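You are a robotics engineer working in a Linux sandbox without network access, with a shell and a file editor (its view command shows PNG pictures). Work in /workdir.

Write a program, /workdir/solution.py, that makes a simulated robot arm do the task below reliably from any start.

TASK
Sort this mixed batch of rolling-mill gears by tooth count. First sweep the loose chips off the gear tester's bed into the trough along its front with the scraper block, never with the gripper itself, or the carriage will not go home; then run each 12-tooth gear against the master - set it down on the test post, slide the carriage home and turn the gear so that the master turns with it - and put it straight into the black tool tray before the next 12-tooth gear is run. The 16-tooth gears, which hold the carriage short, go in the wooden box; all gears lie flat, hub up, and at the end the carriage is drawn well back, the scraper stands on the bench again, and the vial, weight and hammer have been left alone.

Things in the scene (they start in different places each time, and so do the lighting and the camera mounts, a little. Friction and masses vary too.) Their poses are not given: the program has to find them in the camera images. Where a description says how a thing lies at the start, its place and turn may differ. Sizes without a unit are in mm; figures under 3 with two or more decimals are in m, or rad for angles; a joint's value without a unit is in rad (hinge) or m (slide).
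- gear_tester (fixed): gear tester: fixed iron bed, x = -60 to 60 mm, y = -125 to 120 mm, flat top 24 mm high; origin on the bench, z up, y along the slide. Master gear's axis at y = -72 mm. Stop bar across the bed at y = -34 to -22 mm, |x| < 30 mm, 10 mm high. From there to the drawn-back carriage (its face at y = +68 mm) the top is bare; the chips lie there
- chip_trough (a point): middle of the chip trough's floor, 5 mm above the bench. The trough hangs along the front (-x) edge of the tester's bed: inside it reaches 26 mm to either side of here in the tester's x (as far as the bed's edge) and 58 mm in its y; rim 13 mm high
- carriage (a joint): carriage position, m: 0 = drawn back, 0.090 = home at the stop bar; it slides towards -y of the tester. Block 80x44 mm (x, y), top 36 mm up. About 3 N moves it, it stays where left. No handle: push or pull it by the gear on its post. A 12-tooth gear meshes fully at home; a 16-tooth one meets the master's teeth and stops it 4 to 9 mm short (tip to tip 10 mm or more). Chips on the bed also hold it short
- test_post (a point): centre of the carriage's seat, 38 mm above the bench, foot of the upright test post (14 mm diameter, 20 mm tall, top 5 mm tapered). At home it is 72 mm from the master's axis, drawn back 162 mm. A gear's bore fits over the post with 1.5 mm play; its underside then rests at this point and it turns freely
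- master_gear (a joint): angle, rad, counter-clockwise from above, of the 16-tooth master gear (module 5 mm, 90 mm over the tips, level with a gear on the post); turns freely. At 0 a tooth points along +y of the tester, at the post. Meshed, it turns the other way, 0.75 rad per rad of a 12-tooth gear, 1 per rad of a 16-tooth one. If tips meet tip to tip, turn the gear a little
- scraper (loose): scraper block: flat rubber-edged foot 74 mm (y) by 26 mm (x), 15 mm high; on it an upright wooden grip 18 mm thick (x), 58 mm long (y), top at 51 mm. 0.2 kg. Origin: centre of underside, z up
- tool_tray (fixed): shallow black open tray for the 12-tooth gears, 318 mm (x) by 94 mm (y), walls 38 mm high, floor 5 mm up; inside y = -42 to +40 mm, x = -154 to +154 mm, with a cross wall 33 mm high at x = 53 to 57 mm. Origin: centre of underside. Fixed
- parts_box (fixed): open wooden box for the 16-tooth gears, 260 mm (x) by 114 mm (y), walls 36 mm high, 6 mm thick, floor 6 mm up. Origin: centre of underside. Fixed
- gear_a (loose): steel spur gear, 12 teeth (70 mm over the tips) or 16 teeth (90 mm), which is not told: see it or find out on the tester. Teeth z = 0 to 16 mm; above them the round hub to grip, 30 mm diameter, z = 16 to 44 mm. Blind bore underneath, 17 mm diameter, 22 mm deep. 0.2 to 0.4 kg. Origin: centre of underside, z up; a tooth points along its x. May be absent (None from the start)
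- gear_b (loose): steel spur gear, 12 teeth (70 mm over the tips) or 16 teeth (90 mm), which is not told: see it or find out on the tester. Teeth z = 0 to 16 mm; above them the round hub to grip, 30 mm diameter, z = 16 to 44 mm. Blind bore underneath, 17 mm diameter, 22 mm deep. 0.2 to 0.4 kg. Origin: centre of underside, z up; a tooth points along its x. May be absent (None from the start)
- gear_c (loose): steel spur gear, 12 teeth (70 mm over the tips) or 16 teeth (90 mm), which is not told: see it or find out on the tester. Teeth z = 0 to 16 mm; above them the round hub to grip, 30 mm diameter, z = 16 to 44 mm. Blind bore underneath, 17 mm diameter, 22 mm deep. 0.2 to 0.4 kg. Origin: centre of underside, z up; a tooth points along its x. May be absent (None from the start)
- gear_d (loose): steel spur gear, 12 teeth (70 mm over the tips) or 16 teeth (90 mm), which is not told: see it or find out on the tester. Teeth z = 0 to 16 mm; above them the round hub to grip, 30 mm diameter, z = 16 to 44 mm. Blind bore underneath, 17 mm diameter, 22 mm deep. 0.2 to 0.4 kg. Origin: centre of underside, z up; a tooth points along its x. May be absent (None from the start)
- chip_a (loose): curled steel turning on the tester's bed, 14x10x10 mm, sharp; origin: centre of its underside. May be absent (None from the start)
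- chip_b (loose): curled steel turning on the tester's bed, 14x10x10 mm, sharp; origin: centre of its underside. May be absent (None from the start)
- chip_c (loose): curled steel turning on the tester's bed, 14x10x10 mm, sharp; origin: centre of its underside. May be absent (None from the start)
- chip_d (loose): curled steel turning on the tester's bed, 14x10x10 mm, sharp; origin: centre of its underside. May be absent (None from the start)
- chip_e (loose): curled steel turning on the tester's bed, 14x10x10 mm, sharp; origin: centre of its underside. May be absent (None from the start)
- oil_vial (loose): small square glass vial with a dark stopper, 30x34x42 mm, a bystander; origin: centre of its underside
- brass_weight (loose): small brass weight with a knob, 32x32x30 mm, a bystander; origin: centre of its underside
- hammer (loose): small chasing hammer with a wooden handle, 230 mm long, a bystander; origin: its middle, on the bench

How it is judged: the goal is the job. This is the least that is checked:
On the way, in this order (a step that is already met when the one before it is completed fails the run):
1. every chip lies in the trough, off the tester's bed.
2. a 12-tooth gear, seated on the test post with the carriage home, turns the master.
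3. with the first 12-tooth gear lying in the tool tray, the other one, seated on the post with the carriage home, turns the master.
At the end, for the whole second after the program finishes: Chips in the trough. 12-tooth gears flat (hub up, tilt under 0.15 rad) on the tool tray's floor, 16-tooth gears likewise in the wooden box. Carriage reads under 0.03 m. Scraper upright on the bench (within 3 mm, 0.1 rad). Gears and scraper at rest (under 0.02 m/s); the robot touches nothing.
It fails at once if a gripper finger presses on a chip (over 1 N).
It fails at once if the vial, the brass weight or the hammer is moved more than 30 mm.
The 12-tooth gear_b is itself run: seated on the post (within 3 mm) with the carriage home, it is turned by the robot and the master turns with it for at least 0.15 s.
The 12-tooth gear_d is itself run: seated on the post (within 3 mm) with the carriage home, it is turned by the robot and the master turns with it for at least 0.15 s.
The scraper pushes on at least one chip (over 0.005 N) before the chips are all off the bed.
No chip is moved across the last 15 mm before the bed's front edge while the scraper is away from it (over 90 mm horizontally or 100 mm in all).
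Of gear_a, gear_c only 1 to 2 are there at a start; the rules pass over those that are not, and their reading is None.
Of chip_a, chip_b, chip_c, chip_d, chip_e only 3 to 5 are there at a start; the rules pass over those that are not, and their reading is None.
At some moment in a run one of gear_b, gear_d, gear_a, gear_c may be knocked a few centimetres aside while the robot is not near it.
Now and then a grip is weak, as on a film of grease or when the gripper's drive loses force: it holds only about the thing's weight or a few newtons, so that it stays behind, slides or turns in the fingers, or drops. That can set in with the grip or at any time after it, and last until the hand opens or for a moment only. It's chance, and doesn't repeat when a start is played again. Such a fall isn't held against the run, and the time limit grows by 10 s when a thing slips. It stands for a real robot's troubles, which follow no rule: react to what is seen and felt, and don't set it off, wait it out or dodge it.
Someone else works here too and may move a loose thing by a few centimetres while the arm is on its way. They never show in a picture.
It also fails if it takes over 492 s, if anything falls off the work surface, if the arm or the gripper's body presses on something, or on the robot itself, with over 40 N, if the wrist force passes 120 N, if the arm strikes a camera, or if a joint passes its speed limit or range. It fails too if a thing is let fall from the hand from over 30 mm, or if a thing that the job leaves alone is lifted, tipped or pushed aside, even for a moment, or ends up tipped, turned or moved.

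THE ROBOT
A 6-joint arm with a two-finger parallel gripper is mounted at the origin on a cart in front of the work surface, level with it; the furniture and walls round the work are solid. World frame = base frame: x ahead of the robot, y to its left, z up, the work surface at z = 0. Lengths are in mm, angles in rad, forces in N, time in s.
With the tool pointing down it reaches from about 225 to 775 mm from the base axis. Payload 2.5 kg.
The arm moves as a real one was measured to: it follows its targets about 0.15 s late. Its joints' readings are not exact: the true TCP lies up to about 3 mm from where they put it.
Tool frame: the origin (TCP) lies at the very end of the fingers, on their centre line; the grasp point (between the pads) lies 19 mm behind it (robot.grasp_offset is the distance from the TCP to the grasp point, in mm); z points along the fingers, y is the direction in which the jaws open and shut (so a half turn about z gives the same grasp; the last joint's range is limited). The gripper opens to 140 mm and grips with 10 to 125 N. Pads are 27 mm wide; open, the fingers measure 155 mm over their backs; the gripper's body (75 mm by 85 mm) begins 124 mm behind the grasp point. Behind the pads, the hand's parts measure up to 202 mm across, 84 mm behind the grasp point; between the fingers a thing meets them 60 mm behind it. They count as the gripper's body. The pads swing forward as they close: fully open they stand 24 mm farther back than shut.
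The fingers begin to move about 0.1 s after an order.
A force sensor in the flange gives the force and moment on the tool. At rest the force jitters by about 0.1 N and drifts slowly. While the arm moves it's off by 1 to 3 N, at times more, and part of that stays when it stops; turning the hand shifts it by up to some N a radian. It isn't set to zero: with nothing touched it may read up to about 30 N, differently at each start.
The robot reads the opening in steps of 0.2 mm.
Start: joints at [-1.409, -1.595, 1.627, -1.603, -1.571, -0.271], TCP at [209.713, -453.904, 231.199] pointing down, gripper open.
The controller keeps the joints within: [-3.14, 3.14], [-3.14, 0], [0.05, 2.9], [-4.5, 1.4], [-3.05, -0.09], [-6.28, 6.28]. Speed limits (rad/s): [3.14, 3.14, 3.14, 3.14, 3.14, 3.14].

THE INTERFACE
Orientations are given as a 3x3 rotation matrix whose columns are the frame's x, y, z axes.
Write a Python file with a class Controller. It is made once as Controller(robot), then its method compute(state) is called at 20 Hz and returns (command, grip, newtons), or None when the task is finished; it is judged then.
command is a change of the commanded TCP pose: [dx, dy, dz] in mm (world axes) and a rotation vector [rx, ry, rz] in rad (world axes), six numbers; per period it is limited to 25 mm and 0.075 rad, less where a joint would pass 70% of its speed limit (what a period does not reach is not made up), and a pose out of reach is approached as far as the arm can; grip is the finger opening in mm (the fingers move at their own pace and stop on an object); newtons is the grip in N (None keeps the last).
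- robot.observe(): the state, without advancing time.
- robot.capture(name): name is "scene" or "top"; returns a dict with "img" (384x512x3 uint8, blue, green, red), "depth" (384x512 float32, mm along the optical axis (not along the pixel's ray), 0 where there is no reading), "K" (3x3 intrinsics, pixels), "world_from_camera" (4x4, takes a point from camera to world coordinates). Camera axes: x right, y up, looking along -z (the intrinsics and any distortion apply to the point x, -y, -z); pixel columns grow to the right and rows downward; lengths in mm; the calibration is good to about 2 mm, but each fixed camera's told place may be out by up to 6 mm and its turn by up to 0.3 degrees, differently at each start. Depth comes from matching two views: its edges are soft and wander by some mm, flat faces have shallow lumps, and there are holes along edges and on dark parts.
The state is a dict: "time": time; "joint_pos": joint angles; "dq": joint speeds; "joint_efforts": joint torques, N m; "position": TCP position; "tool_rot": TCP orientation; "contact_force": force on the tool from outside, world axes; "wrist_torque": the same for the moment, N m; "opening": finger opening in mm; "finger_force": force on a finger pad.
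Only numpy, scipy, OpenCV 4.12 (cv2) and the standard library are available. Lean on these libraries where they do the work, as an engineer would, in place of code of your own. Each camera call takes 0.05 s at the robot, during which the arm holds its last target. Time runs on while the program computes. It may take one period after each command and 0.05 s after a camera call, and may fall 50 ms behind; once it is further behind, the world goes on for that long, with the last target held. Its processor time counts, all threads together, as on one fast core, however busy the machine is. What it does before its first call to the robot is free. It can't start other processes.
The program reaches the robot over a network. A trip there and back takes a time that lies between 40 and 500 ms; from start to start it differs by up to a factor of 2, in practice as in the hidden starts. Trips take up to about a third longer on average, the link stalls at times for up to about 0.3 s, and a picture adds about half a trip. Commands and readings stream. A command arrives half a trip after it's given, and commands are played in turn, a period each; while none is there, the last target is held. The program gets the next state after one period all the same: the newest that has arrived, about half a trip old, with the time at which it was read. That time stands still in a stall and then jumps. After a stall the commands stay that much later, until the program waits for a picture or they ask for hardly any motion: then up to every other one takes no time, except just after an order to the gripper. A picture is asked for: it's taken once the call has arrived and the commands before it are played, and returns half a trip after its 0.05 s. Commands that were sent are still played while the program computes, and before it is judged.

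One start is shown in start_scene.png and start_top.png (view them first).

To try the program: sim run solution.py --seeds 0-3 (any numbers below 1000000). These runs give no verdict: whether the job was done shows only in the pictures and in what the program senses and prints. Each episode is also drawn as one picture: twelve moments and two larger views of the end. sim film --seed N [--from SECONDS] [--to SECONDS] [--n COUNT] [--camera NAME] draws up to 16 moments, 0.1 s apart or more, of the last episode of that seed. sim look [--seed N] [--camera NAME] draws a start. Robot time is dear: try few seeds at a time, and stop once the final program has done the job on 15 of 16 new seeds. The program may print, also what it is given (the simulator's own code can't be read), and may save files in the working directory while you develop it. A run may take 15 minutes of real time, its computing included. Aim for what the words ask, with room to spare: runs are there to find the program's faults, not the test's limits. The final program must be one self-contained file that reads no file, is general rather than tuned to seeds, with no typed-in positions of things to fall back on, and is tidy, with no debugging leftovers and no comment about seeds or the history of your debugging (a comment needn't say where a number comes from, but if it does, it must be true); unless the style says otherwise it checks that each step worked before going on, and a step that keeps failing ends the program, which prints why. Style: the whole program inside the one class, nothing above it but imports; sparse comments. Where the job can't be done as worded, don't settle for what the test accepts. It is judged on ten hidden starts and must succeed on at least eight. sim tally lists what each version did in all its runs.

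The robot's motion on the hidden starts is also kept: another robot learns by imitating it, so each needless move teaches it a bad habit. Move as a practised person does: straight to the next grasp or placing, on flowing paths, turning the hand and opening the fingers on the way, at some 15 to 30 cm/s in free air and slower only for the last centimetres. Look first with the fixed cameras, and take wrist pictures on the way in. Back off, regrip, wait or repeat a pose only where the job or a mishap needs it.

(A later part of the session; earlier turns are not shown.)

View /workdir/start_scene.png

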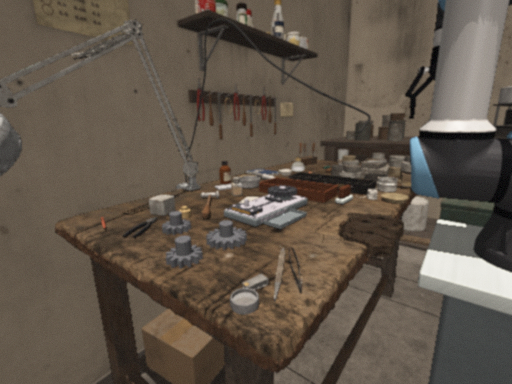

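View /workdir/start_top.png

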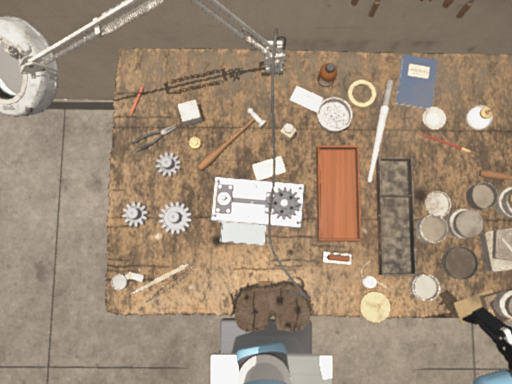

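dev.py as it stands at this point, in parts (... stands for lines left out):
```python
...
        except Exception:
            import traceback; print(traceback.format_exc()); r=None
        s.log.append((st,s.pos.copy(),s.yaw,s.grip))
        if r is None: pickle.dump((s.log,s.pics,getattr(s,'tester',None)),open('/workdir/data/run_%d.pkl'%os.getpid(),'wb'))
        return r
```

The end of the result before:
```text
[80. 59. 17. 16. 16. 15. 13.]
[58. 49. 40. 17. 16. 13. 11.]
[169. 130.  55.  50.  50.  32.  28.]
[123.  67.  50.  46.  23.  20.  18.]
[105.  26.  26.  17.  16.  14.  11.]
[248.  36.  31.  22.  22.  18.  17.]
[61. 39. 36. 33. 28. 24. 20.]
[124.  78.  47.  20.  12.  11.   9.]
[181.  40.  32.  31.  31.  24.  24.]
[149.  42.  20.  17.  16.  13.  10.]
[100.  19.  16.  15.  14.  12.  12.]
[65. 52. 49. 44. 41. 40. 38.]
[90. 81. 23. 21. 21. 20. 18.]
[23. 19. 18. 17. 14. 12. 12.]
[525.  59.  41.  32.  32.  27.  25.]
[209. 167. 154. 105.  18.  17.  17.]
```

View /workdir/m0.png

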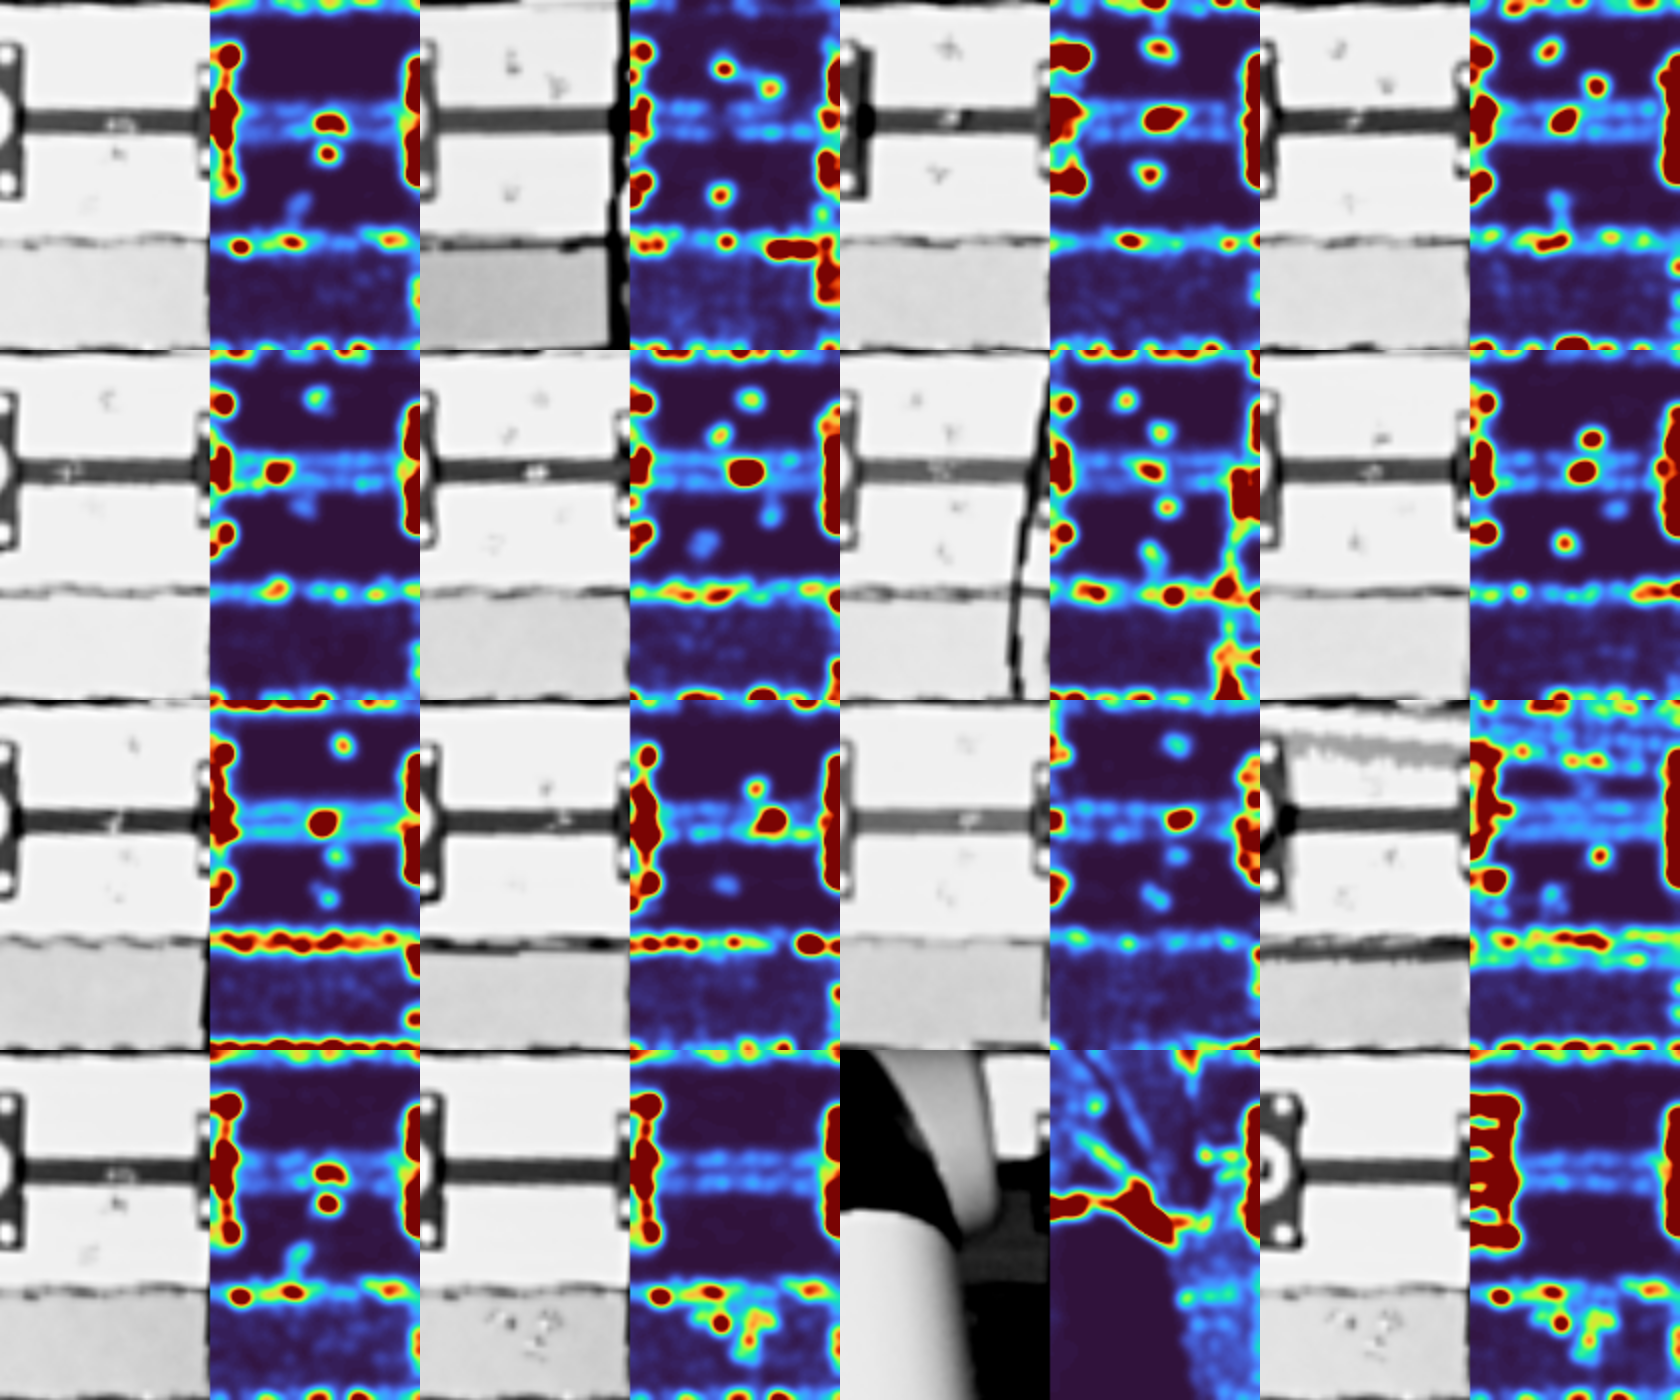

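```bash
cd /workdir; cat > edit.py <<'E'
s=open('solution.py').read()
a=s.index('    def __init__'); b=s.index('    def find_post')
new='''    def __init__(self, robot):
        self.robot = robot
        self.state = robot.observe()
        jaws = self.state["tool_rot"][:, 1]
        self.pos = np.array(self.state["position"], float)
        self.yaw = np.arctan2(jaws[1], jaws[0])
        self.velocity = np.zeros(3)
        self.grip = self.state["opening"]
        self.history = []
        self.cameras, self.sightings = {}, []
        self.held = self.gear = None
        self.swept = False
        self.steps = self.job()

    def compute(self, state):
        self.state = state
        self.history.append(np.r_[state["contact_force"], state["wrist_torque"]])
        try:
            if self.held and state["opening"] < self.held["width"] - 8:
                self.held = None
                command = self.steps.throw(RuntimeError("it slipped from the fingers"))
            else:
                command = next(self.steps)
        except StopIteration:
            return None
        except RuntimeError as why:
            print("Stopped:", why)
            return None
        return command, self.grip, self.NEWTONS

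    # ---------------------------------------------------------------- the job

    def job(self):
        """Does whatever is left to do; a RuntimeError is a mishap, after which the scene is read afresh."""
        self.survey()
        mishaps = 0
        while True:
            try:
                if mishaps:
                    yield from self.recover()
                if not self.swept or self.scraper["z"] > 0:
                    yield from self.use_scraper()
                elif self.loose:
                    yield from self.sort_gear()
                else:
                    yield from self.stand_back()
                    self.check_finished()
                    print("Done: bed swept, 12-tooth gears run, all gears sorted.")
                    return
                mishaps = 0
            except RuntimeError as why:
                mishaps += 1
                print(f"{self.state['time']:.1f} s: {why}")
                if mishaps == self.TRIES:
                    raise RuntimeError(f"{self.TRIES} failures in a row; the last: {why}") from why

    def recover(self):
        for _ in range(4):
            yield self.step(self.pos + self.velocity * [0.6, 0.6, 0], self.yaw)
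        if self.held:
            goal, yaw = self.held["rest"]
            if np.linalg.norm(goal[:2] - self.pos[:2]) > 3:
                yield from self.travel(goal, yaw, rise=self.pos[2] + 25, drop=goal[2] + 35)
            yield from self.release(self.held["width"] + 16)
        self.grip = max(self.grip, 46)
        yield from self.stand_back()
        self.take_stock()

    def check_finished(self):
        self.take_stock()
        if self.loose or self.scraper["z"] > 0:
            raise RuntimeError("something is not in its place")
        if self.post is None or self.local(self.tester, self.post)[1] < self.DRAWN_BACK - 20:
            raise RuntimeError("the carriage is not drawn back")

    def use_scraper(self):
        scraper, lift = self.scraper, self.SCRAPER_GRASP
        xy, z = scraper["pose"][:2], scraper["z"]
        yield from self.travel([*self.to_arm(xy), z + self.HOVER], self.turn_to(scraper["pose"][2]),
                               rise=self.pos[2] if self.pos[2] > self.HOVER else self.HOVER, opening=self.OPEN)
        if self.scraper_moved(self.look("scene")):
            raise RuntimeError("the scraper has been moved")
        view = yield from self.take(xy, z + lift, 18)
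        if z > 0:
            yaw = self.turn_to(self.scraper_place[2])
            self.held["rest"] = np.r_[self.hand_for(self.scraper_place[:2], yaw), lift], yaw
        goal, yaw = self.held["rest"]
        if not self.swept:
            along, level = self.turn_to(self.tester[2]), self.BED + 1.5 + lift
            start, end = ([*self.hand_for(self.at(self.tester, [x, self.LANE]), along), level] for x in (68, -55))
            yield from self.travel(start, along, rise=self.pos[2] + 35, drop=level + 18, gentle=6)
            if (yield from self.line(end, 75, stop=self.pushed(15))):
                raise RuntimeError("the scraper caught on the tester")
            self.swept = True
        yield from self.travel(goal, yaw, rise=self.pos[2] + 15, drop=lift + 35, gentle=12)
        yield from self.pause(3)
        before, view = view, self.look("top")
        self.sight_cap(view)
        yield from self.release(46)
        self.scraper = dict(scraper, z=0)
        if z == 0 and self.chips_left(before, view):
            self.swept = False
            raise RuntimeError("chips are left on the bed")
        self.update_gears(view)

    def sort_gear(self):
        gear = self.gear = min(self.loose, key=lambda g: (
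            not g["run"], g["z"] == 0, g["teeth"], np.linalg.norm(g["xy"] - self.tester[:2])))
        yield from self.travel([*self.to_arm(gear["xy"]), gear["z"] + self.HOVER], self.turn_to(self.tester[2] + np.pi / 2),
                               rise=min(self.pos[2] + 35, 70), opening=self.OPEN)
        if self.in_side_view(gear):
            side = self.look("scene")
            hub = self.hub_from_side(side, gear["xy"])
            if hub is None:
                raise RuntimeError("the gear is no longer there")
            self.note("hub", hub - gear["xy"])
            if np.linalg.norm(hub - gear["xy"]) > 4.5:
                gear.update(xy=hub, phase=self.fit_teeth(side, hub + self.side_shift, 16, gear["teeth"], (0.8,))[2])
                yield from self.line([*self.to_arm(hub), self.HOVER - 15], 150)
        view = yield from self.take(gear["xy"], gear["z"] + self.GEAR_GRASP, 30)
        rise = self.pos[2] + 25
        if gear["teeth"] == 12 and not gear["run"]:
            view = yield from self.run_on_tester(gear)
            rise = self.POST_TOP + 3 + self.GEAR_GRASP
        xy, floor = self.free_place(view, gear["teeth"])
        yield from self.travel([*self.hand_for(xy, self.yaw), floor + self.GEAR_GRASP], rise=rise,
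                               drop=45 + self.GEAR_GRASP, gentle=18)
        yield from self.release(44, wait=0)
        view = self.look("top")
        if self.state["opening"] < 25:
            raise RuntimeError("the gear was lost on the way down")
        self.sight_cap(view)
        self.placed[gear["teeth"]].append(xy)
        self.loose = [g for g in self.loose if g is not gear]
        self.gear = None
        self.update_gears(view)
        self.post = self.find_post(view)

    def run_on_tester(self, gear):
        """Seats the gear, slides it home, turns it and draws it back; returns the picture that proves the turn."""
        axis = self.tester[2] + np.pi / 2
        tooth = axis + np.pi + np.pi / 12 - self.wrap(self.master[0] - axis, np.pi / 8) * 16 / 12
        turn = self.wrap(tooth - gear["phase"], np.pi / 6)  # brings a gap opposite the master's tooth
        if gear["z"] == self.SEAT:
            self.post = gear["xy"]
            yield from self.line(self.pos + [0, 0, 0.7], 5, self.yaw + turn)
        elif self.post is None:
            raise RuntimeError("the test post is not to be seen")
        else:
            yield from self.seat(self.yaw + turn)
        outward = np.array([np.cos(axis), np.sin(axis), 0])
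        home = self.pos - outward * self.local(self.tester, self.post)[1]
        reached = yield from self.slide_home(home, outward)
        if reached:
            yield from self.line(self.pos, 5, self.yaw - np.copysign(0.87, turn))
        back = np.r_[(home + outward * self.DRAWN_BACK)[:2], self.pos[2]]
        yield from self.line(back, 130)
        yield from self.pause(1)
        view = self.look("top")
        before, self.master = self.master, self.master_angles(view)
        self.post = self.at(self.tester, [0, self.DRAWN_BACK - 3])
        if not reached:
            self.swept = False
            raise RuntimeError("the carriage will not go home")
        change = np.abs(self.wrap((self.master - before) * [16, 5], 2 * np.pi))
        self.note("master", before, self.master, change)
        if change.max() < 1.3:
            self.held["rest"] = self.pos.copy(), self.yaw
            raise RuntimeError("the master did not turn")
        gear["run"] = True
        return view

    def seat(self, yaw):
        """Lowers the held gear over the post, trying round about if it lands on the post's tip."""
        lift = self.GEAR_GRASP
        aim = self.hand_for(self.post, yaw)
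        above = self.POST_TOP + 2.5 + lift
        yield from self.travel([*aim, above], yaw, rise=self.pos[2] + 25, gentle=0)
        for miss in [(0, 0), (4, 0), (-4, 0), (0, -4), (0, 4), (6, -5), (-6, -5), (6, 5), (-6, 5)]:
            yield from self.line([*(aim + self.rot(self.tester[2]) @ miss), above], 30)
            pressed = self.pushed(9, [0, 0, 1])
            entered = lambda: self.state["position"][2] < above - 5.5
            yield from self.creep([0, 0, -9], 22, lambda: pressed() or entered())
            self.note("seat", miss, pressed(), self.state["position"], self.history[-1])
            if not pressed():
                break
            yield from self.line([*self.pos[:2], above], 40)
            yield from self.settle()
        else:
            raise RuntimeError("the gear will not go onto the post")
        yield from self.line([*self.pos[:2], self.SEAT + 0.8 + lift], 45)
        self.held["seated"] = pressed

    def slide_home(self, home, outward):
        """Pushes the carriage until its stop is felt; False if something holds it short."""
        pressed = self.held.get("seated", lambda: False)
        while (yield from self.line([*(home + outward * 9)[:2], self.pos[2]], 110, stop=pressed)):
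            yield from self.line(self.pos + [0, 0, 1.5], 20)
            yield from self.settle()
            if self.pos[2] > self.SEAT + self.GEAR_GRASP + 20:
                raise RuntimeError("the gear does not sit on the carriage")
        gap = lambda: (self.state["position"] - home) @ outward
        lever = np.r_[0, 0, 0, np.cross([0, 0, -1], outward)] / 0.29  # the wrist moment is the steadier reading
        resistance = lambda: np.mean(self.history[-2:], axis=0) @ lever
        sliding = []

        def blocked():
            if gap() > 12:
                sliding.append(resistance())
            return gap() < 20 and resistance() > np.percentile(sliding or [resistance()], 75) + 3.5

        for _ in range(3):
            yield from self.creep(-outward * 12, (self.pos - home) @ outward + 2, blocked, wait=False)
            yield from self.creep(-outward * 4, (self.pos - home) @ outward + 9, blocked)
            short = gap()
            self.note("home", short, (self.pos - home) @ outward, blocked(), np.percentile(sliding, 75), resistance())
            if short < 0.5:
                yield from self.line([*(home + outward * (short + 0.3))[:2], self.pos[2]], 20)
                return blocked() or short < -2
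            yield from self.line([*(home + outward * (short + 2))[:2], self.pos[2]], 20, self.yaw + 0.17)
            yield from self.settle()
        return False

    def take(self, xy, z, width):
        """Goes down onto a thing and grips it; the picture taken meanwhile tells how it sits in the hand."""
        if (yield from self.line([*self.to_arm(xy), z], 110, stop=self.pushed(20))):
            raise RuntimeError("the fingers met something on the way down")
        yield from self.pause(1)
        self.grip = 0.0
        yield from self.pause(5)
        view = self.look("top")
        self.sight_cap(view)
        for _ in range(20):
            if self.state["finger_force"] > 1 or self.state["opening"] < 8:
                break
            yield from self.pause(1)
        offset = (self.to_arm(xy) - self.pos[:2]) @ self.rot(self.yaw)
        self.note("take", offset, self.state["opening"], self.state["finger_force"])
        if abs(self.state["opening"] - width + 2) > 4:
            self.grip = self.OPEN
            yield from self.pause(5)
            raise RuntimeError("the grasp missed")
        self.held = dict(width=width, offset=offset * [0, 1], rest=(self.pos.copy(), self.yaw))
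        return view

    def release(self, opening, wait=4):
        yield from self.pause(2)
        self.held, self.grip = None, opening
        yield from self.pause(3 + wait)

    def stand_back(self):
        yield from self.travel([300, self.pos[1], 170], rise=self.CRUISE - 20)
        yield from self.pause(2)

    def note(self, *a):
        pass

    # ---------------------------------------------------------------- motion

    def turn_to(self, yaw):
        return self.yaw + self.wrap(yaw - self.yaw, np.pi)

    def hand_for(self, xy, yaw):
        """Where the TCP goes for the held thing to be at a place seen from above."""
        return self.to_arm(xy) - self.rot(yaw) @ self.held["offset"]

    def pushed(self, newtons, direction=None):
        """A test for a force that has arisen since now."""
        rest = np.median(self.history[-6:], axis=0)[:3]
        size = np.linalg.norm if direction is None else lambda f: f @ direction
        return lambda: size(np.mean(self.history[-2:], axis=0)[:3] - rest) > newtons

    def step(self, pos, yaw):
        self.velocity, turn = pos - self.pos, yaw - self.yaw
        self.pos, self.yaw = np.array(pos, float), yaw
        return np.r_[self.velocity, 0, 0, turn]

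    def pause(self, periods):
        for _ in range(periods):
            yield self.step(self.pos, self.yaw)

    def settle(self):
        """Waits until the readings have caught up with the commands."""
        yield from self.pause(10)
        for _ in range(20):
            if np.linalg.norm(self.state["position"] - self.pos) < 1:
                break
            yield from self.pause(1)
        yield from self.pause(2)

    def creep(self, velocity, distance, stop, wait=True):
        """Feels its way until stop() holds, never running far ahead of the readings."""
        stride = np.multiply(velocity, self.DT)
        length = np.linalg.norm(stride)
        for _ in range(200):
            if distance <= 0 or stop():
                break
            ahead = (self.pos - self.state["position"]) @ stride / length
            go = ahead < 8 or np.linalg.norm(self.state["dq"]) > 0.08
            distance -= go * length
            yield self.step(self.pos + go * stride, self.yaw)
        for _ in range(20 * wait):
            if stop():
                break
            yield from self.pause(1)

    def follow(self, points, limits, yaws, stop):
        """Runs along a dense path within speed and acceleration limits; True if stop() cut it short."""
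        gaps = np.linalg.norm(np.diff(points, axis=0), axis=1) + 1e-3
        heading = np.diff(points, axis=0) / gaps[:, None]
        bend = np.linalg.norm(np.diff(heading, axis=0), axis=1) / (gaps[1:] + gaps[:-1]) * 2
        spin = np.abs(np.diff(yaws)) / gaps
        v = np.minimum(limits, np.r_[0, np.sqrt(1.5 * self.ACCEL / (bend + 1e-9)), 0])
        v[1:] = np.minimum(v[1:], self.SPIN / (spin + 1e-9))
        for i in range(len(gaps)):
            v[i + 1] = min(v[i + 1], np.sqrt(v[i] ** 2 + 2 * self.ACCEL * gaps[i]))
        for i in reversed(range(len(gaps))):
            v[i] = min(v[i], np.sqrt(v[i + 1] ** 2 + 2 * self.ACCEL * gaps[i]))
        times = np.r_[0, np.cumsum(2 * gaps / (v[1:] + v[:-1]))]
        for t in np.linspace(0, times[-1], int(times[-1] / self.DT) + 2)[1:]:
            if stop and stop():
                return True
            yield self.step(np.array([np.interp(t, times, c) for c in points.T]), np.interp(t, times, yaws))
        return False

    def line(self, goal, speed, yaw=None, stop=None):
        turn = 0 if yaw is None else yaw - self.yaw
        if np.linalg.norm(goal - self.pos) < 0.05 and not turn:
            return False
        u = np.linspace(0, 1, 80)
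        return (yield from self.follow(self.pos + np.outer(u, goal - self.pos), np.full(80, float(speed)),
                                       self.yaw + turn * u * u * (3 - 2 * u), stop))

    def travel(self, goal, yaw=None, rise=0, drop=0, gentle=None, opening=None):
        """One arch: straight up to height rise, over, straight down from height drop, the last gentle mm slowly."""
        goal = np.array(goal, float)
        a, b = np.r_[self.pos[:2], max(self.pos[2], rise)], np.r_[goal[:2], max(goal[2], drop)]
        over_a, over_b = (np.r_[p[:2], max(p[2], self.CRUISE)] for p in (a, b))
        share = min(0.5, 80 / (np.linalg.norm(over_b - over_a) + 1e-6))
        leave, reach = over_a + share * (over_b - over_a), over_b - share * (over_b - over_a)
        u = np.linspace(0, 1, 41)[1:, None]
        curve = lambda p, q, r: (1 - u) ** 2 * p + 2 * u * (1 - u) * q + u ** 2 * r
        straight = lambda p, q: p + u * (q - p)
        points = np.vstack([self.pos, straight(self.pos, a), curve(a, over_a, leave), straight(leave, reach),
                            curve(reach, over_b, b), straight(b, goal)])
        points = points[np.r_[True, np.linalg.norm(np.diff(points, axis=0), axis=1) > 1e-3]]
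        if len(points) < 3:
            return
        length = np.r_[0, np.cumsum(np.linalg.norm(np.diff(points, axis=0), axis=1))]
        first, last = a[2] - self.pos[2], length[-1] - (b[2] - goal[2])
        w = np.clip((length - first) / (last - first + 1e-6), 0, 1)
        turn = 0 if yaw is None else yaw - self.yaw
        limits = np.full(len(w), self.SPEED)
        if gentle is not None:
            limits = np.clip(28 + 6 * (length[-1] - length - gentle), 28, self.SPEED)
        struck = self.pushed(28, [0, 0, 1])

        def watch():
            if opening and self.pos[2] >= 60:
                self.grip = opening
            return self.state["position"][2] < goal[2] + 60 and gentle is not None and struck()

        if (yield from self.follow(points, limits, self.yaw + turn * w * w * (3 - 2 * w), watch)):
            yield from self.line(self.pos + [0, 0, 25], 150)
            raise RuntimeError("it came down on something")

    # ---------------------------------------------------------------- finding things

    def survey(self):
        top = self.look("top")
        heights = self.relief(top)[0]
        pose = self.locate(heights, self.TESTER, 4, np.arange(0, 2 * np.pi, 0.2))
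        bed = self.rectangle(60, 122.5, self.BED) - [0, 2.5, 0, 0, 0, 0]
        self.tester, fit = self.snap(top, top["img"][..., 0], pose, bed)
        if fit < 0.3:
            raise RuntimeError("the tester was not found")
        self.bins = {}
        for teeth, model, sign in ((12, self.TRAY, -1), (16, self.BOX, 1)):
            pose = self.locate(heights, model, 2, np.arange(0, np.pi, 0.07))
            outline = self.rectangle(model[0][1], model[0][3], model[0][4], sign)
            to_camera = self.local(pose, top["world_from_camera"][:2, 3]) - outline[:, :2]
            outline[(to_camera * outline[:, 3:5]).sum(1) > 0, 2] = 0  # a wall that is seen ends at the bench
            pose, fit = self.snap(top, top["red"], pose, outline)
            if fit < 0.25:
                raise RuntimeError("the tray or the box was not found")
            self.bins[teeth] = pose, model[1]
        self.loose = self.find_gears(top)
        self.batch = sorted(g["teeth"] for g in self.loose)
        if self.batch not in ([12, 12, 16], [12, 12, 16, 16]):
            raise RuntimeError(f"expected two 12-tooth and one or two 16-tooth gears, saw {self.batch}")
        self.take_stock(top)
        self.scraper_place = self.scraper["pose"]
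        self.side_shift = np.zeros(2)
        hubs = [(self.hub_from_side(self.side, g["xy"]), g["xy"]) for g in self.loose]
        self.side_shift = np.median([hub - xy for hub, xy in hubs if hub is not None], axis=0)
        self.note("survey", self.tester, self.local(self.tester, self.post), self.scraper, self.side_shift, [(g["teeth"], g["xy"]) for g in self.loose])

    def take_stock(self, top=None):
        """Finds all that can move, with the arm out of the way."""
        top, self.side = top or self.look("top"), self.look("scene")
        self.post = self.find_post(top)
        self.master = self.master_angles(top)
        self.scraper = self.find_scraper(top)
        gears = self.find_gears(top)
        self.note("stock", self.scraper, [(g["teeth"], g["xy"], g["z"]) for g in gears])
        if sorted(g["teeth"] for g in gears) != self.batch:
            raise RuntimeError("a gear is missing or does not lie flat")
        others = [g["xy"] for g in self.loose if g is not self.gear]
        self.placed = {n: [g["xy"] for g in gears if g["teeth"] == n and self.in_bin(g)] for n in self.bins}
        self.loose = [g for g in gears if not self.in_bin(g)]
        small = [g for g in self.loose if g["teeth"] == 12]
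        if self.gear and self.gear["run"] and len(small) > len(others) - sum(g["teeth"] == 16 for g in self.loose):
            self.gear = min(small, key=lambda g: self.local(self.tester, g["xy"])[1])
            self.gear["run"] = True

    def update_gears(self, view):
        """Follows the waiting gears that can be seen past the arm, should they have been shifted."""
        seen = [g for g in self.find_gears(view) if not self.in_bin(g)]
        if seen and self.loose:
            cost = [[np.linalg.norm(g["xy"] - s["xy"]) + 1e3 * (g["teeth"] != s["teeth"]) for s in seen] for g in self.loose]
            for i, j in zip(*optimize.linear_sum_assignment(cost)):
                if cost[i][j] < 80:
                    self.loose[i].update(seen[j], run=self.loose[i]["run"])

    def in_bin(self, gear):
        pose, (x0, x1, y0, y1, _) = self.bins[gear["teeth"]]
        x, y = self.local(pose, gear["xy"])
        return x0 < x < x1 and y0 < y < y1 and gear["z"] < 12

    def free_place(self, view, teeth):
        """The place in the tray or box farthest from the gears already there, and its floor."""
        pose, inside = self.bins[teeth]
        places = self.at(pose, [(105.5, -1), (0, -1), (-100, -1)] if teeth == 12 else [(69, 0), (-69, 0)])
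        taken = [g["xy"] for g in self.find_gears(view) if g["teeth"] == teeth and self.in_bin(g)] or self.placed[teeth]
        room = lambda p: min([np.linalg.norm(p - xy) for xy in taken] + [130])
        return max(places, key=room), inside[4]

    def in_side_view(self, gear):
        camera = self.cameras["scene"][:2, 3]
        return gear["z"] == 0 and np.linalg.norm(gear["xy"] - camera) < np.linalg.norm(self.tester[:2] - camera) + 30 \\
            and not self.on_tester(gear["xy"], 35)

    def on_tester(self, xy, margin):
        return (np.abs(self.local(self.tester, xy)) < np.add([60, 122], margin)).all(-1)

    def scraper_moved(self, side):
        """Compares what the side camera sees in the grip's place with what it saw before."""
        seen = []
        for view in (self.side, side):
            pts = self.cloud(view)
            local = self.local(self.scraper["pose"], pts[:, :2] - self.side_shift)
            seen.append(local[(np.abs(local) < [20, 40]).all(1) & (np.abs(pts[:, 2] - self.scraper["z"] - 43) < 14)])
        self.note("scraper", [(len(p), p.mean(0)) for p in seen])
        if len(seen[0]) < 15:
            return False
        return len(seen[1]) < 0.6 * len(seen[0]) or np.linalg.norm(seen[0].mean(0) - seen[1].mean(0)) > 4

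    def chips_left(self, before, after):
        """True if the sweep has left new marks on the bed, or none in the trough. The arm's pose is the same in both."""
        grid = self.at(self.tester, np.moveaxis(np.mgrid[-108:56, -18:62], 0, -1))
        marks = []
        for view in (before, after):
            shade = np.log(self.sample(view, view["img"].mean(2), grid, self.BED) + 10)
            shade -= ndimage.median_filter(shade, (1, 31))
            marks.append(ndimage.gaussian_filter(np.abs(shade - ndimage.median_filter(shade, (21, 1))), 2.5))
        new = marks[1] - 1.3 * ndimage.maximum_filter(marks[0], 3)
        self.note("chips", new[52:].max() * 1000, new[:46].max() * 1000, (marks[0] - marks[1])[52:].max() * 1000)
        return new[52:].max() > 0.015

'''
s=s[:a]+new+s[b:]
s=s.replace('''    LANE, HOME, MASTER = 23.0, 0.0, -72.0  # along the tester's y''','''    LANE, DRAWN_BACK, MASTER = 23.0, 88.0, -72.0  # along the tester's y; the post is home at 0''')
s=s.replace('''        pose, fit = self.snap(view, view["red"], pose, self.rectangle(9, 29, 51), 4)
        self.note("scraper", score, fit, self.dbg)
        return pose
''','''        z = self.BED if self.on_tester(pose[:2], 0) else 0
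        pose, fit = self.snap(view, view["red"], pose, self.rectangle(9, 29, z + 51), 5)
        if score < 35 or fit < 0.5:
            raise RuntimeError("the scraper is not to be seen standing")
        return dict(pose=pose, z=z)
''')
s=s.replace('teeth=teeth, phase=phase))','teeth=teeth, phase=phase, run=False))')
s=s.replace('''z, teeth):
        radii''','''z, teeth, steps=(2.5, 0.8, 0.25)):
        radii''').replace('for step in (2.5, 0.8, 0.25):','for step in steps:')
a=s.index('    def hub_from_side'); b=s.index('    def sight_cap')
s=s[:a]+'''    def hub_from_side(self, view, xy):
        """The hub nearest to xy as the side camera sees it, or None."""
        pts = self.cloud(view)
        pts = pts[(pts[:, 2] > 26) & (pts[:, 2] < 52)]
        away = xy - view["world_from_camera"][:2, 3]
        flat = pts[:, :2] - self.side_shift + 8.5 * away / np.linalg.norm(away)  # only the near side and top are seen
        near = (np.linalg.norm(flat - xy, axis=1) < 100) & ~self.on_tester(flat, 8)
        flat, tops = flat[near], flat[near & (pts[:, 2] > 38)]
        tops = tops[(np.linalg.norm(tops[:, None] - flat, axis=2) < 16).sum(1) > 25]
        if len(tops) == 0:
            return None
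        hub = tops[np.linalg.norm(tops - xy, axis=1).argmin()]
        for _ in range(5):
            hub = flat[np.linalg.norm(flat - hub, axis=1) < 22].mean(0)
        return hub if np.linalg.norm(hub - xy) < 65 else None

'''+s[b:]
s=s.replace('''self.note("cap", tcp, tcp - self.pos, tcp[:2] - pose[:2], self.to_arm(pose[:2]) - pose[:2], fit, self.dbg)''','''self.note("cap", tcp, tcp - self.pos, tcp[:2] - pose[:2], self.to_arm(pose[:2]) - pose[:2], fit)''')
s=s.replace("        self.dbg = fit.x[3]\n","")
open('solution.py','w').write(s)
E
python3 edit.py; export OMP_NUM_THREADS=1 OPENBLAS_NUM_THREADS=1; python3 t3.py | grep -v stock | cut -c1-170
sed -i "s#open('/workdir/data/run_%d.pkl'%os.getpid(),'wb'))#open('/workdir/data/run_%d.pkl'%os.getpid(),'wb')); print('PKL',os.getpid())#" dev.py
cat > r.sh <<'E'
#!/bin/bash
# usage: r.sh range
sim run ${P:-dev.py} --seeds $1 > data/out_$1.txt 2>&1
awk '/^seed [0-9]+:/{s=$2; sub(":","",s)} /PKL/{system("mv data/run_"$2".pkl data/r"s".pkl")}' data/out_$1.txt
grep -v -E "${X:-PKL}" data/out_$1.txt
E
time ./r.sh 1-4
```

```text
3.4[0] survey [548.69  43.87   0.06] [-0.07 86.1 ] {'pose': array([441.95, -37.04,   0.25]), 'z': 0} [-10.77  -4.19] [(16, array([445.75, 382.3 ])), (16, array([469.7, 25
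0 0.7497902269999999
3.1[0] survey [577.5   33.32   6.24] [ 0.34 88.39] {'pose': array([443.75, -52.14,   2.93]), 'z': 0} [ 1.29 -3.48] [(12, array([444.55, 373.8 ])), (16, array([495.3, 238.
1 0.730863812
4.0[0] survey [555.6   49.44   0.02] [-0.13 86.58] {'pose': array([428.08, -61.79,   0.37]), 'z': 0} [-7.08  3.95] [(12, array([427.45, 403.65])), (16, array([480.95, 279
2 0.7527611599999999
4.6[0] survey [553.59  51.39   6.2 ] [-0.31 88.19] {'pose': array([440.97, -57.24,   0.13]), 'z': 0} [-4.28  2.04] [(16, array([454.95, 243.55])), (12, array([460.95, 395
3 0.7152810199999999
4.5[0] survey [560.75  57.06   0.01] [-0.2  88.12] {'pose': array([431.38, -50.03,   1.58]), 'z': 0} [-2.46 -0.28] [(12, array([438.95, 386.45])), (16, array([509.5, 277.
4 0.722798675
4.1[0] survey [586.85  47.57  -0.1 ] [-0.05 88.35] {'pose': array([453.23, -21.03,   0.76]), 'z': 0} [0.57 1.55] [(12, array([452.05, 400.05])), (16, array([519. , 308.2]
5 0.693476714
4.7[0] survey [553.85  39.42   0.1 ] [ 0.03 87.57] {'pose': array([432.06, -81.01,   2.03]), 'z': 0} [ 2.81 -0.8 ] [(12, array([495.65, 348.  ])), (16, array([535.95, 248
6 0.7021091689999999
4.6[0] survey [577.88  43.71   6.25] [ 0.29 86.76] {'pose': array([422.9 , -63.24,   1.7 ]), 'z': 0} [ 0.07 -0.55] [(16, array([459.05, 247.05])), (16, array([476.25, 392
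7 0.7354262850000008
3.4[0] survey [571.36  41.51   0.07] [-0.07 88.  ] {'pose': array([445.43, -73.08,   0.41]), 'z': 0} [-1.18  4.53] [(12, array([471.05, 223.95])), (16, array([533.25, 372
8 0.7600672749999999
3.3[0] survey [533.99  58.07   0.04] [-0.44 86.12] {'pose': array([435.09, -55.81,   0.09]), 'z': 0} [-12.59  -3.45] [(16, array([463.3 , 274.05])), (12, array([550.75, 3
9 0.7386005779999998
3.5[0] survey [551.21  47.26  -0.  ] [-0.35 89.49] {'pose': array([427.98, -85.13,   2.45]), 'z': 0} [-4.7   3.83] [(16, array([443., 381.])), (16, array([472.75, 271.55]
10 0.7148404600000005
4.8[0] survey [559.    44.8    6.22] [ 1.15 85.83] {'pose': array([431.87, -50.08,   0.14]), 'z': 0} [-3.1   1.05] [(16, array([430.95, 294.  ])), (16, array([535.05, 367
11 0.7076053039999994
seed 1: ran (78.1 s, 1.48 s of it while the program computed)
  peaks (forces smoothed over 0.04 s; joint_speed as a share of its limit): {'wrist_N': 15.67, 'joint_speed': 0.51}; upsets: ['gear_a knocked at 43.1 s']
  printed:
    1.4[0] stock {'pose': array([443.75, -52.14,   2.93]), 'z': 0} [(12, array([444.55, 373.8 ]), 0), (16, array([495.3, 238.8]), 0), (16, array([601.75, 386.  ]), 0), (12, array([604.75, 217.25]), 0)]
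    1.4[0] survey [577.5   33.32   6.24] [ 0.34 88.39] {'pose': array([443.75, -52.14,   2.93]), 'z': 0} [ 1.35 -3.79] [(12, array([444.55, 373.8 ])), (16, array([495.3, 238.8])), (16, array([601.75, 386.  ])), (12, array([604.75, 217.25]))]
    4.5[45] scraper [(104, array([ 3.1 , -6.28])), (106, array([ 3.61, -6.58]))]
    6.0[64] cap [443.98 -52.2   27.31] [ 0.23 -0.07  0.31] [ 2.68 -4.91] [0. 0.] 0.9
    6.0[64] take [-3.65  4.2 ] 16.73 29.66
    12.2[177] cap [443.7  -52.15  27.14] [-0.05 -0.02  0.14] [ 2.26 -4.95] [ 2.67 -4.88] 0.92
    12.7[186] chips 1.91 121.61 80.35
    15.3[227] hub [-0.35  0.65]
    16.9[247] cap [607.33 212.44  24.38] [ 0.24 -0.05  0.38] [ 2.02 -3.57] [ 2.38 -4.76] 0.81
    16.9[247] take [1.1  0.39] 27.95 29.96
    19.1[292] seat (0, 0) False [583.92 117.59  78.86] [-6.92 -4.63 -5.42 -0.04 -0.03  0.1 ]
    22.6[362] home -4.31 -7.6 True 5.14 9.77
    25.2[401] master [-0.04 -0.58] [ 0.18 -0.07] [2.75 2.58]
    29.2[469] cap [ 652.   -320.2    29.03] [0.01 0.01 0.03] [ 0.46 -3.39] [ 2.44 -4.94] 0.6
    33.2[537] hub [ 0.52 -0.08]
    34.8[557] cap [447.29 369.97  24.29] [0.17 0.08 0.29] [ 0.88 -3.13] [ 2.56 -3.9 ] 0.73
    34.8[557] take [0.62 1.51] 28.36 23.17
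    35.6 s: it slipped from the fingers
    38.2[602] stock {'pose': array([441.27, -46.93,   2.95]), 'z': 0} [(12, array([444.85, 374.7 ]), 0), (16, array([495.3, 238.8]), 0), (16, array([601.75, 385.8 ]), 0), (12, array([ 651.85, -315.  ]), 0)]
    40.0[625] hub [ 0.23 -1.14]
    41.6[645] cap [446.11 371.62  24.36] [0.18 0.13 0.36] [ 1.32 -3.14] [ 1.08 -3.22] 0.62
    41.6[645] take [ 0.04 -0.11] 27.95 30.27
    44.5[704] seat (0, 0) False [583.18 117.27  78.8 ] [-7.13 -4.23 -5.19 -0.04 -0.03  0.09]
    48.0[774] home -4.4 -7.6 True 5.14 8.65
    50.5[813] master [0.18 0.02] [ 0.01 -0.59] [2.71 3.03]
    54.7[883] cap [ 445.13 -325.08   28.98] [-0.01  0.01 -0.02] [ 1.18 -4.11] [ 1.34 -4.41] 0.67
    58.1[939] hub [-1.53  0.34]
    59.6[959] cap [497.43 235.1   24.37] [0.23 0.07 0.37] [ 2.12 -2.94] [ 1.9  -3.82] 0.77
    59.6[959] take [ 0.22 -0.05] 27.95 30.11
    63.7[1028] cap [ 605.57 -195.15   30.  ] [-0.03  0.03 -0.  ] [ 1.12 -4.08] [ 1.48 -4.  ] 0.71
    67.4[1089] hub [-1.41 -0.21]
    68.9[1109] cap [566.22 438.29  24.37] [0.14 0.18 0.37] [ 0.75 -4.16] [ 0.86 -2.43] 0.62
    68.9[1109] take [-1.04  0.03] 27.95 30.52
    73.7[1192] cap [ 468.02 -192.64   30.02] [-0.03  0.02  0.02] [ 1.18 -4.9 ] [ 1.83 -4.51] 0.83
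    76.5[1223] stock {'pose': array([441.34, -46.73,   2.94]), 'z': 0} [(12, array([ 445.75, -318.75]), 5.5), (16, array([ 468.9 , -186.25]), 5.5), (16, array([ 604.9, -188.7]), 5.5), (12, array([ 651.85, -314.95]), 0)]
    Done: bed swept, 12-tooth gears run, all gears sorted.
seed 2: ran (92.08 s, 1.61 s of it while the program computed)
  peaks (forces smoothed over 0.04 s; joint_speed as a share of its limit): {'wrist_N': 18.52, 'joint_speed': 0.42}; upsets: ['gear_b was moved 19 mm at 31.1 s', 'gear_c knocked at 58.0 s']
  printed:
    1.7[0] stock {'pose': array([428.08, -61.79,   0.37]), 'z': 0} [(12, array([427.45, 403.65]), 0), (16, array([480.95, 279.5 ]), 0), (12, array([586.45, 371.45]), 0), (16, array([650.75, 269.45]), 0)]
    1.7[0] survey [555.6   49.44   0.02] [-0.13 86.58] {'pose': array([428.08, -61.79,   0.37]), 'z': 0} [-6.8  4.5] [(12, array([427.45, 403.65])), (16, array([480.95, 279.5 ])), (12, array([586.45, 371.45])), (16, array([650.75, 269.45]))]
    4.8[44] scraper [(60, array([-0.31,  8.95])), (67, array([-1.13,  9.48]))]
    6.5[63] cap [428.03 -61.83  27.06] [-0.05 -0.04  0.06] [-1.57 -0.84] [0. 0.] 0.88
    6.5[63] take [1.76 0.21] 16.52 34.77
    7.4 s: it slipped from the fingers
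    10.5[114] stock {'pose': array([430.75, -60.32,   0.39]), 'z': 0} [(12, array([427.45, 403.65]), 0), (16, array([480.95, 279.5 ]), 0), (12, array([586.45, 371.45]), 0), (16, array([650.75, 269.45]), 0)]
    12.5[136] scraper [(58, array([-1.13, 10.66])), (57, array([-0.33,  8.1 ]))]
    14.2[155] cap [429.18 -61.23  27.12] [-0.01 -0.07  0.12] [-1.53 -1.06] [-1.56 -0.84] 0.94
    14.2[155] take [0.03 0.11] 16.52 32.96
    15.2 s: it slipped from the fingers
    18.3[207] stock {'pose': array([432.07, -60.08,   0.41]), 'z': 0} [(12, array([427.45, 403.65]), 0), (16, array([480.95, 279.5 ]), 0), (12, array([586.45, 371.45]), 0), (16, array([650.75, 269.45]), 0)]
    20.4[229] scraper [(53, array([-1.37, 10.63])), (51, array([-1.83, 13.73]))]
    22.0[248] cap [430.51 -61.08  27.14] [-0.01 -0.05  0.14] [-1.53 -1.01] [-1.55 -0.95] 0.92
    22.0[248] take [0.   0.02] 16.52 32.93
    28.5[362] cap [430.34 -60.98  27.11] [-0.18  0.05  0.11] [-1.73 -0.9 ] [-1.54 -0.97] 0.94
    28.9[371] chips 12.69 122.07 158.04
    32.1[419] hub [16.09 -8.58]
    34.0[444] cap [601.28 362.1   24.55] [0.23 0.13 0.55] [-2.24 -0.29] [-1.49 -0.9 ] 0.58
    34.0[444] take [-0.6  -0.72] 27.95 29.97
    37.0[502] seat (0, 0) False [552.47 135.4   78.8 ] [ -0.71  -0.4  -12.62   0.15  -0.02  -0.01]
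    40.5[572] home -3.54 -7.2 True 5.74 9.51
    43.2[611] master [ 0.09 -0.59] [-0.12  0.04] [2.93 3.11]
    47.5[681] cap [ 636.56 -322.53   28.97] [-0.05 -0.01 -0.03] [-3.44 -0.78] [-1.4  -1.02] 0.62
    51.9[751] hub [ 0.51 -0.48]
    53.6[771] cap [426.05 403.42  24.44] [0.25 0.13 0.44] [-1.58 -0.3 ] [-1.65 -0.41] 0.65
    53.6[771] take [-0.09  0.06] 27.95 29.78
    56.7[832] seat (0, 0) False [551.97 135.08  78.94] [ -0.44  -0.37 -13.03   0.15  -0.05   0.  ]
    60.1[901] home -3.55 -7.2 True 5.76 9.86
    62.8[940] master [-0.12  0.04] [0.1  0.52] [2.84 2.38]
    67.1[1011] cap [ 429.67 -329.58   29.  ] [-0.03 -0.02 -0.  ] [-2.67 -1.51] [-2.39 -0.98] 0.67
    71.0[1072] hub [-0.15  0.17]
    72.7[1092] cap [648.65 269.16  24.29] [ 0.17 -0.02  0.29] [-2.95  1.48] [-2.27 -0.27] 0.77
    72.7[1092] take [-1.01 -0.37] 27.95 29.83
    77.1[1164] cap [ 477.98 -182.61   30.  ] [-0.03 -0.03  0.  ] [-2.23 -1.55] [-2.24 -1.  ] 0.9
    80.5[1215] hub [-0.35 -0.4 ]
    82.2[1235] cap [452.56 312.43  24.39] [0.19 0.13 0.39] [-1.81  0.54] [-1.57 -0.25] 0.69
    82.2[1235] take [-0.26 -0.07] 27.95 29.91
    86.8[1310] cap [ 614.92 -186.5    30.  ] [-0.01 -0.02  0.  ] [-2.14 -0.9 ] [-2.94 -0.51] 0.79
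    90.4[1352] stock {'pose': array([433.13, -59.99,   0.43]), 'z': 0} [(12, array([ 433.45, -325.25]), 5.5), (16, array([ 482.  , -179.45]), 5.5), (16, array([ 617.25, -183.5 ]), 5.5), (12, array([ 639.3, -319. ]), 5.5)]
    Done: bed swept, 12-tooth gears run, all gears sorted.
seed 3: ran (77.35 s, 1.64 s of it while the program computed)
  peaks (forces smoothed over 0.04 s; joint_speed as a share of its limit): {'wrist_N': 33.09, 'joint_speed': 0.37}; upsets: ['gear_b was moved 25 mm at 8.4 s', 'gear_c knocked at 33.3 s']
  printed:
    1.9[0] stock {'pose': array([440.97, -57.24,   0.13]), 'z': 0} [(16, array([454.95, 243.55]), 0), (12, array([460.95, 395.45]), 0), (16, array([591.55, 384.  ]), 0), (12, array([620.95, 248.45]), 0)]
    1.9[0] survey [553.59  51.39   6.2 ] [-0.31 88.19] {'pose': array([440.97, -57.24,   0.13]), 'z': 0} [-4.59  2.08] [(16, array([454.95, 243.55])), (12, array([460.95, 395.45])), (16, array([591.55, 384.  ])), (12, array([620.95, 248.45]))]
    5.2[45] scraper [(81, array([-1.12, 10.76])), (76, array([-1.2 ,  9.95]))]
    7.0[64] cap [440.96 -57.27  27.09] [-0.01 -0.03  0.09] [-1.79 -2.82] [0. 0.] 0.94
    7.0[64] take [2.14 2.54] 16.52 34.56
    13.4[177] cap [440.82 -57.13  27.03] [-0.16  0.11  0.03] [-2.02 -2.63] [-1.79 -2.8 ] 0.94
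    13.9[186] chips 1.53 119.63 115.04
    16.8[228] hub [-0.95  1.34]
    18.6[248] cap [606.59 267.45  24.38] [0.16 0.05 0.38] [-2.5  -2.24] [-1.82 -2.59] 0.71
    18.6[248] take [-0.28 -0.68] 27.95 30.27
    21.2[300] seat (0, 0) False [558.86 136.59  78.65] [ 2.35  0.56 -2.31 -0.01 -0.05  0.01]
    24.9[373] home -3.96 -7.8 True 5.36 9.36
    27.7[412] master [ 0.18 -0.21] [-0.02  0.57] [2.99 2.41]
    32.1[482] cap [ 628.81 -326.7    29.01] [-0.03 -0.02  0.01] [-4.64 -2.21] [-1.68 -2.69] 0.69
    36.4[551] hub [ 1.44 -0.84]
    38.2[571] cap [459.5  393.26  24.53] [0.25 0.11 0.53] [-2.01 -2.05] [-1.75 -2.3 ] 0.65
    38.2[571] take [-0.2  -0.24] 27.95 30.12
    41.3[633] seat (0, 0) False [558.38 135.91  78.77] [ 2.13  0.38 -1.45  0.   -0.05  0.01]
    45.0[707] home -4.2 -8.0 True 5.27 9.69
    47.8[746] master [-0.02  0.57] [ 0.17 -0.26] [3.09 2.13]
    52.2[817] cap [ 421.41 -327.61   28.99] [-0.04 -0.01 -0.01] [-3.75 -1.88] [-3.18 -2.5 ] 0.67
    56.0[873] hub [-0.11  0.23]
    57.8[893] cap [453.57 241.13  24.4 ] [0.27 0.02 0.4 ] [-1.49 -1.25] [-1.64 -2.45] 0.77
    57.8[893] take [-0.45  0.02] 27.95 30.14
    62.1[960] cap [ 462.63 -181.1    29.99] [-0.04 -0.01 -0.01] [-2.79 -2.84] [-2.82 -2.42] 0.79
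    65.8 s: the gear is no longer there
    69.4[1054] stock {'pose': array([444.41, -56.27,   0.16]), 'z': 0} [(12, array([ 426.8 , -321.75]), 5.5), (16, array([ 467.8, -177. ]), 5.5), (12, array([ 633.05, -320.95]), 5.5)]
    69.4 s: a gear is missing or does not lie flat
    71.4[1060] stock {'pose': array([444.49, -56.26,   0.17]), 'z': 0} [(12, array([ 426.8 , -321.75]), 5.5), (16, array([ 468., -177.]), 5.5), (12, array([ 634.2 , -322.55]), 0)]
    71.4 s: a gear is missing or does not lie flat
    73.5[1066] stock {'pose': array([444.41, -56.17,   0.16]), 'z': 0} [(12, array([ 427.05, -323.2 ]), 0), (16, array([ 468.  , -176.95]), 5.5), (12, array([ 634.2 , -322.55]), 0)]
    73.5 s: a gear is missing or does not lie flat
    75.6[1072] stock {'pose': array([444.45, -56.27,   0.17]), 'z': 0} [(12, array([ 426.95, -321.75]), 5.5), (16, array([ 468., -177.]), 5.5), (12, array([ 633.05, -321.  ]), 5.5)]
    75.6 s: a gear is missing or does not lie flat
    Stopped: 5 failures in a row; the last: a gear is missing or does not lie flat
seed 4: ran (74.73 s, 1.36 s of it while the program computed)
  peaks (forces smoothed over 0.04 s; joint_speed as a share of its limit): {'wrist_N': 18.37, 'joint_speed': 0.46}
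  printed:
    1.9[0] stock {'pose': array([431.38, -50.03,   1.58]), 'z': 0} [(12, array([438.95, 386.45]), 0), (16, array([509.5, 277. ]), 0), (12, array([585.55, 375.2 ]), 0)]
    1.9[0] survey [560.75  57.06   0.01] [-0.2  88.12] {'pose': array([431.38, -50.03,   1.58]), 'z': 0} [-2.4   0.39] [(12, array([438.95, 386.45])), (16, array([509.5, 277. ])), (12, array([585.55, 375.2 ]))]
    5.3[45] scraper [(137, array([ 3.91, -0.94])), (134, array([ 3.17, -1.44]))]
    7.0[64] cap [431.64 -50.41  27.37] [ 0.26 -0.39  0.37] [ 2.55 -4.72] [0. 0.] 0.9
    7.0[64] take [4.72 2.49] 16.73 30.33
    14.6[199] cap [431.24 -50.01  27.11] [-0.14  0.02  0.11] [ 2.08 -4.4 ] [ 2.54 -4.7 ] 0.94
    15.0[208] chips 0.47 116.01 102.25
    18.2[256] hub [-0.73 -0.23]
    20.0[276] cap [587.85 371.    24.43] [0.24 0.05 0.43] [ 0.3  -3.84] [ 2.16 -4.25] 0.6
    20.0[276] take [-0.43 -1.79] 27.95 29.98
    22.9[334] seat (0, 0) False [562.42 140.91  78.68] [-4.43 -2.38 -4.89 -0.06  0.09 -0.01]
    26.2[400] home -2.73 -6.6 True 5.21 9.19
    29.0[439] master [-0.15  0.56] [0.05 0.02] [3.06 2.72]
    32.8[499] cap [ 646.3  -176.71   29.03] [-0.01  0.    0.03] [ 2.12 -2.56] [ 2.31 -4.46] 0.79
    36.6[557] hub [-0.23 -1.79]
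    38.5[577] cap [439.74 382.14  24.31] [0.18 0.13 0.31] [ 0.83 -4.1 ] [ 0.61 -4.54] 0.67
    38.5[577] take [-0.33  0.16] 28.76 18.59
    39.4 s: it slipped from the fingers
    42.5[625] stock {'pose': array([430.73, -43.69,   1.6 ]), 'z': 0} [(12, array([438.95, 385.55]), 0), (16, array([509.5, 277. ]), 0), (12, array([ 643.2, -172.7]), 5.5)]
    44.6[649] hub [-0.05 -1.54]
    46.4[669] cap [439.91 381.48  24.38] [0.19 0.14 0.38] [ 0.76 -4.1 ] [ 0.77 -4.21] 0.67
    46.4[669] take [-0.05 -0.  ] 27.95 29.89
    49.5[730] seat (0, 0) False [560.61 136.86  78.71] [-4.22 -1.98 -4.44 -0.06  0.09 -0.01]
    52.8[796] home -2.92 -6.8 True 5.23 9.27
    55.6[835] master [ 0.04 -0.03] [-0.14  0.56] [2.77 2.94]
    59.5[896] cap [ 439.89 -174.47   28.99] [-0.04  0.02 -0.01] [ 2.23 -4.36] [ 2.56 -4.07] 0.79
    62.8[944] hub [-0.24 -0.49]
    64.6[964] cap [510.7  273.    24.34] [0.18 0.05 0.34] [ 0.76 -2.6 ] [ 1.02 -4.1 ] 0.75
    64.6[964] take [-0.54 -0.09] 27.95 29.75
    69.4[1044] cap [ 584.51 -321.09   30.  ] [-0.02 -0.01  0.  ] [ 1.95 -3.2 ] [ 2.35 -3.43] 0.73
    73.0[1083] stock {'pose': array([430.7, -43.7,   1.6]), 'z': 0} [(12, array([ 438.3 , -167.75]), 5.5), (16, array([ 582.8 , -315.25]), 5.5), (12, array([ 643.2, -172.7]), 5.5)]
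    Done: bed swept, 12-tooth gears run, all gears sorted.
seed 1 drawn, picture: /workdir/pics/film_20_1.png
seed 2 drawn, picture: /workdir/pics/film_20_2.png
seed 3 drawn, picture: /workdir/pics/film_20_3.png
seed 4 drawn, picture: /workdir/pics/film_20_4.png
4 run

real	2m42.327s
user	0m0.050s
sys	0m0.013s
```

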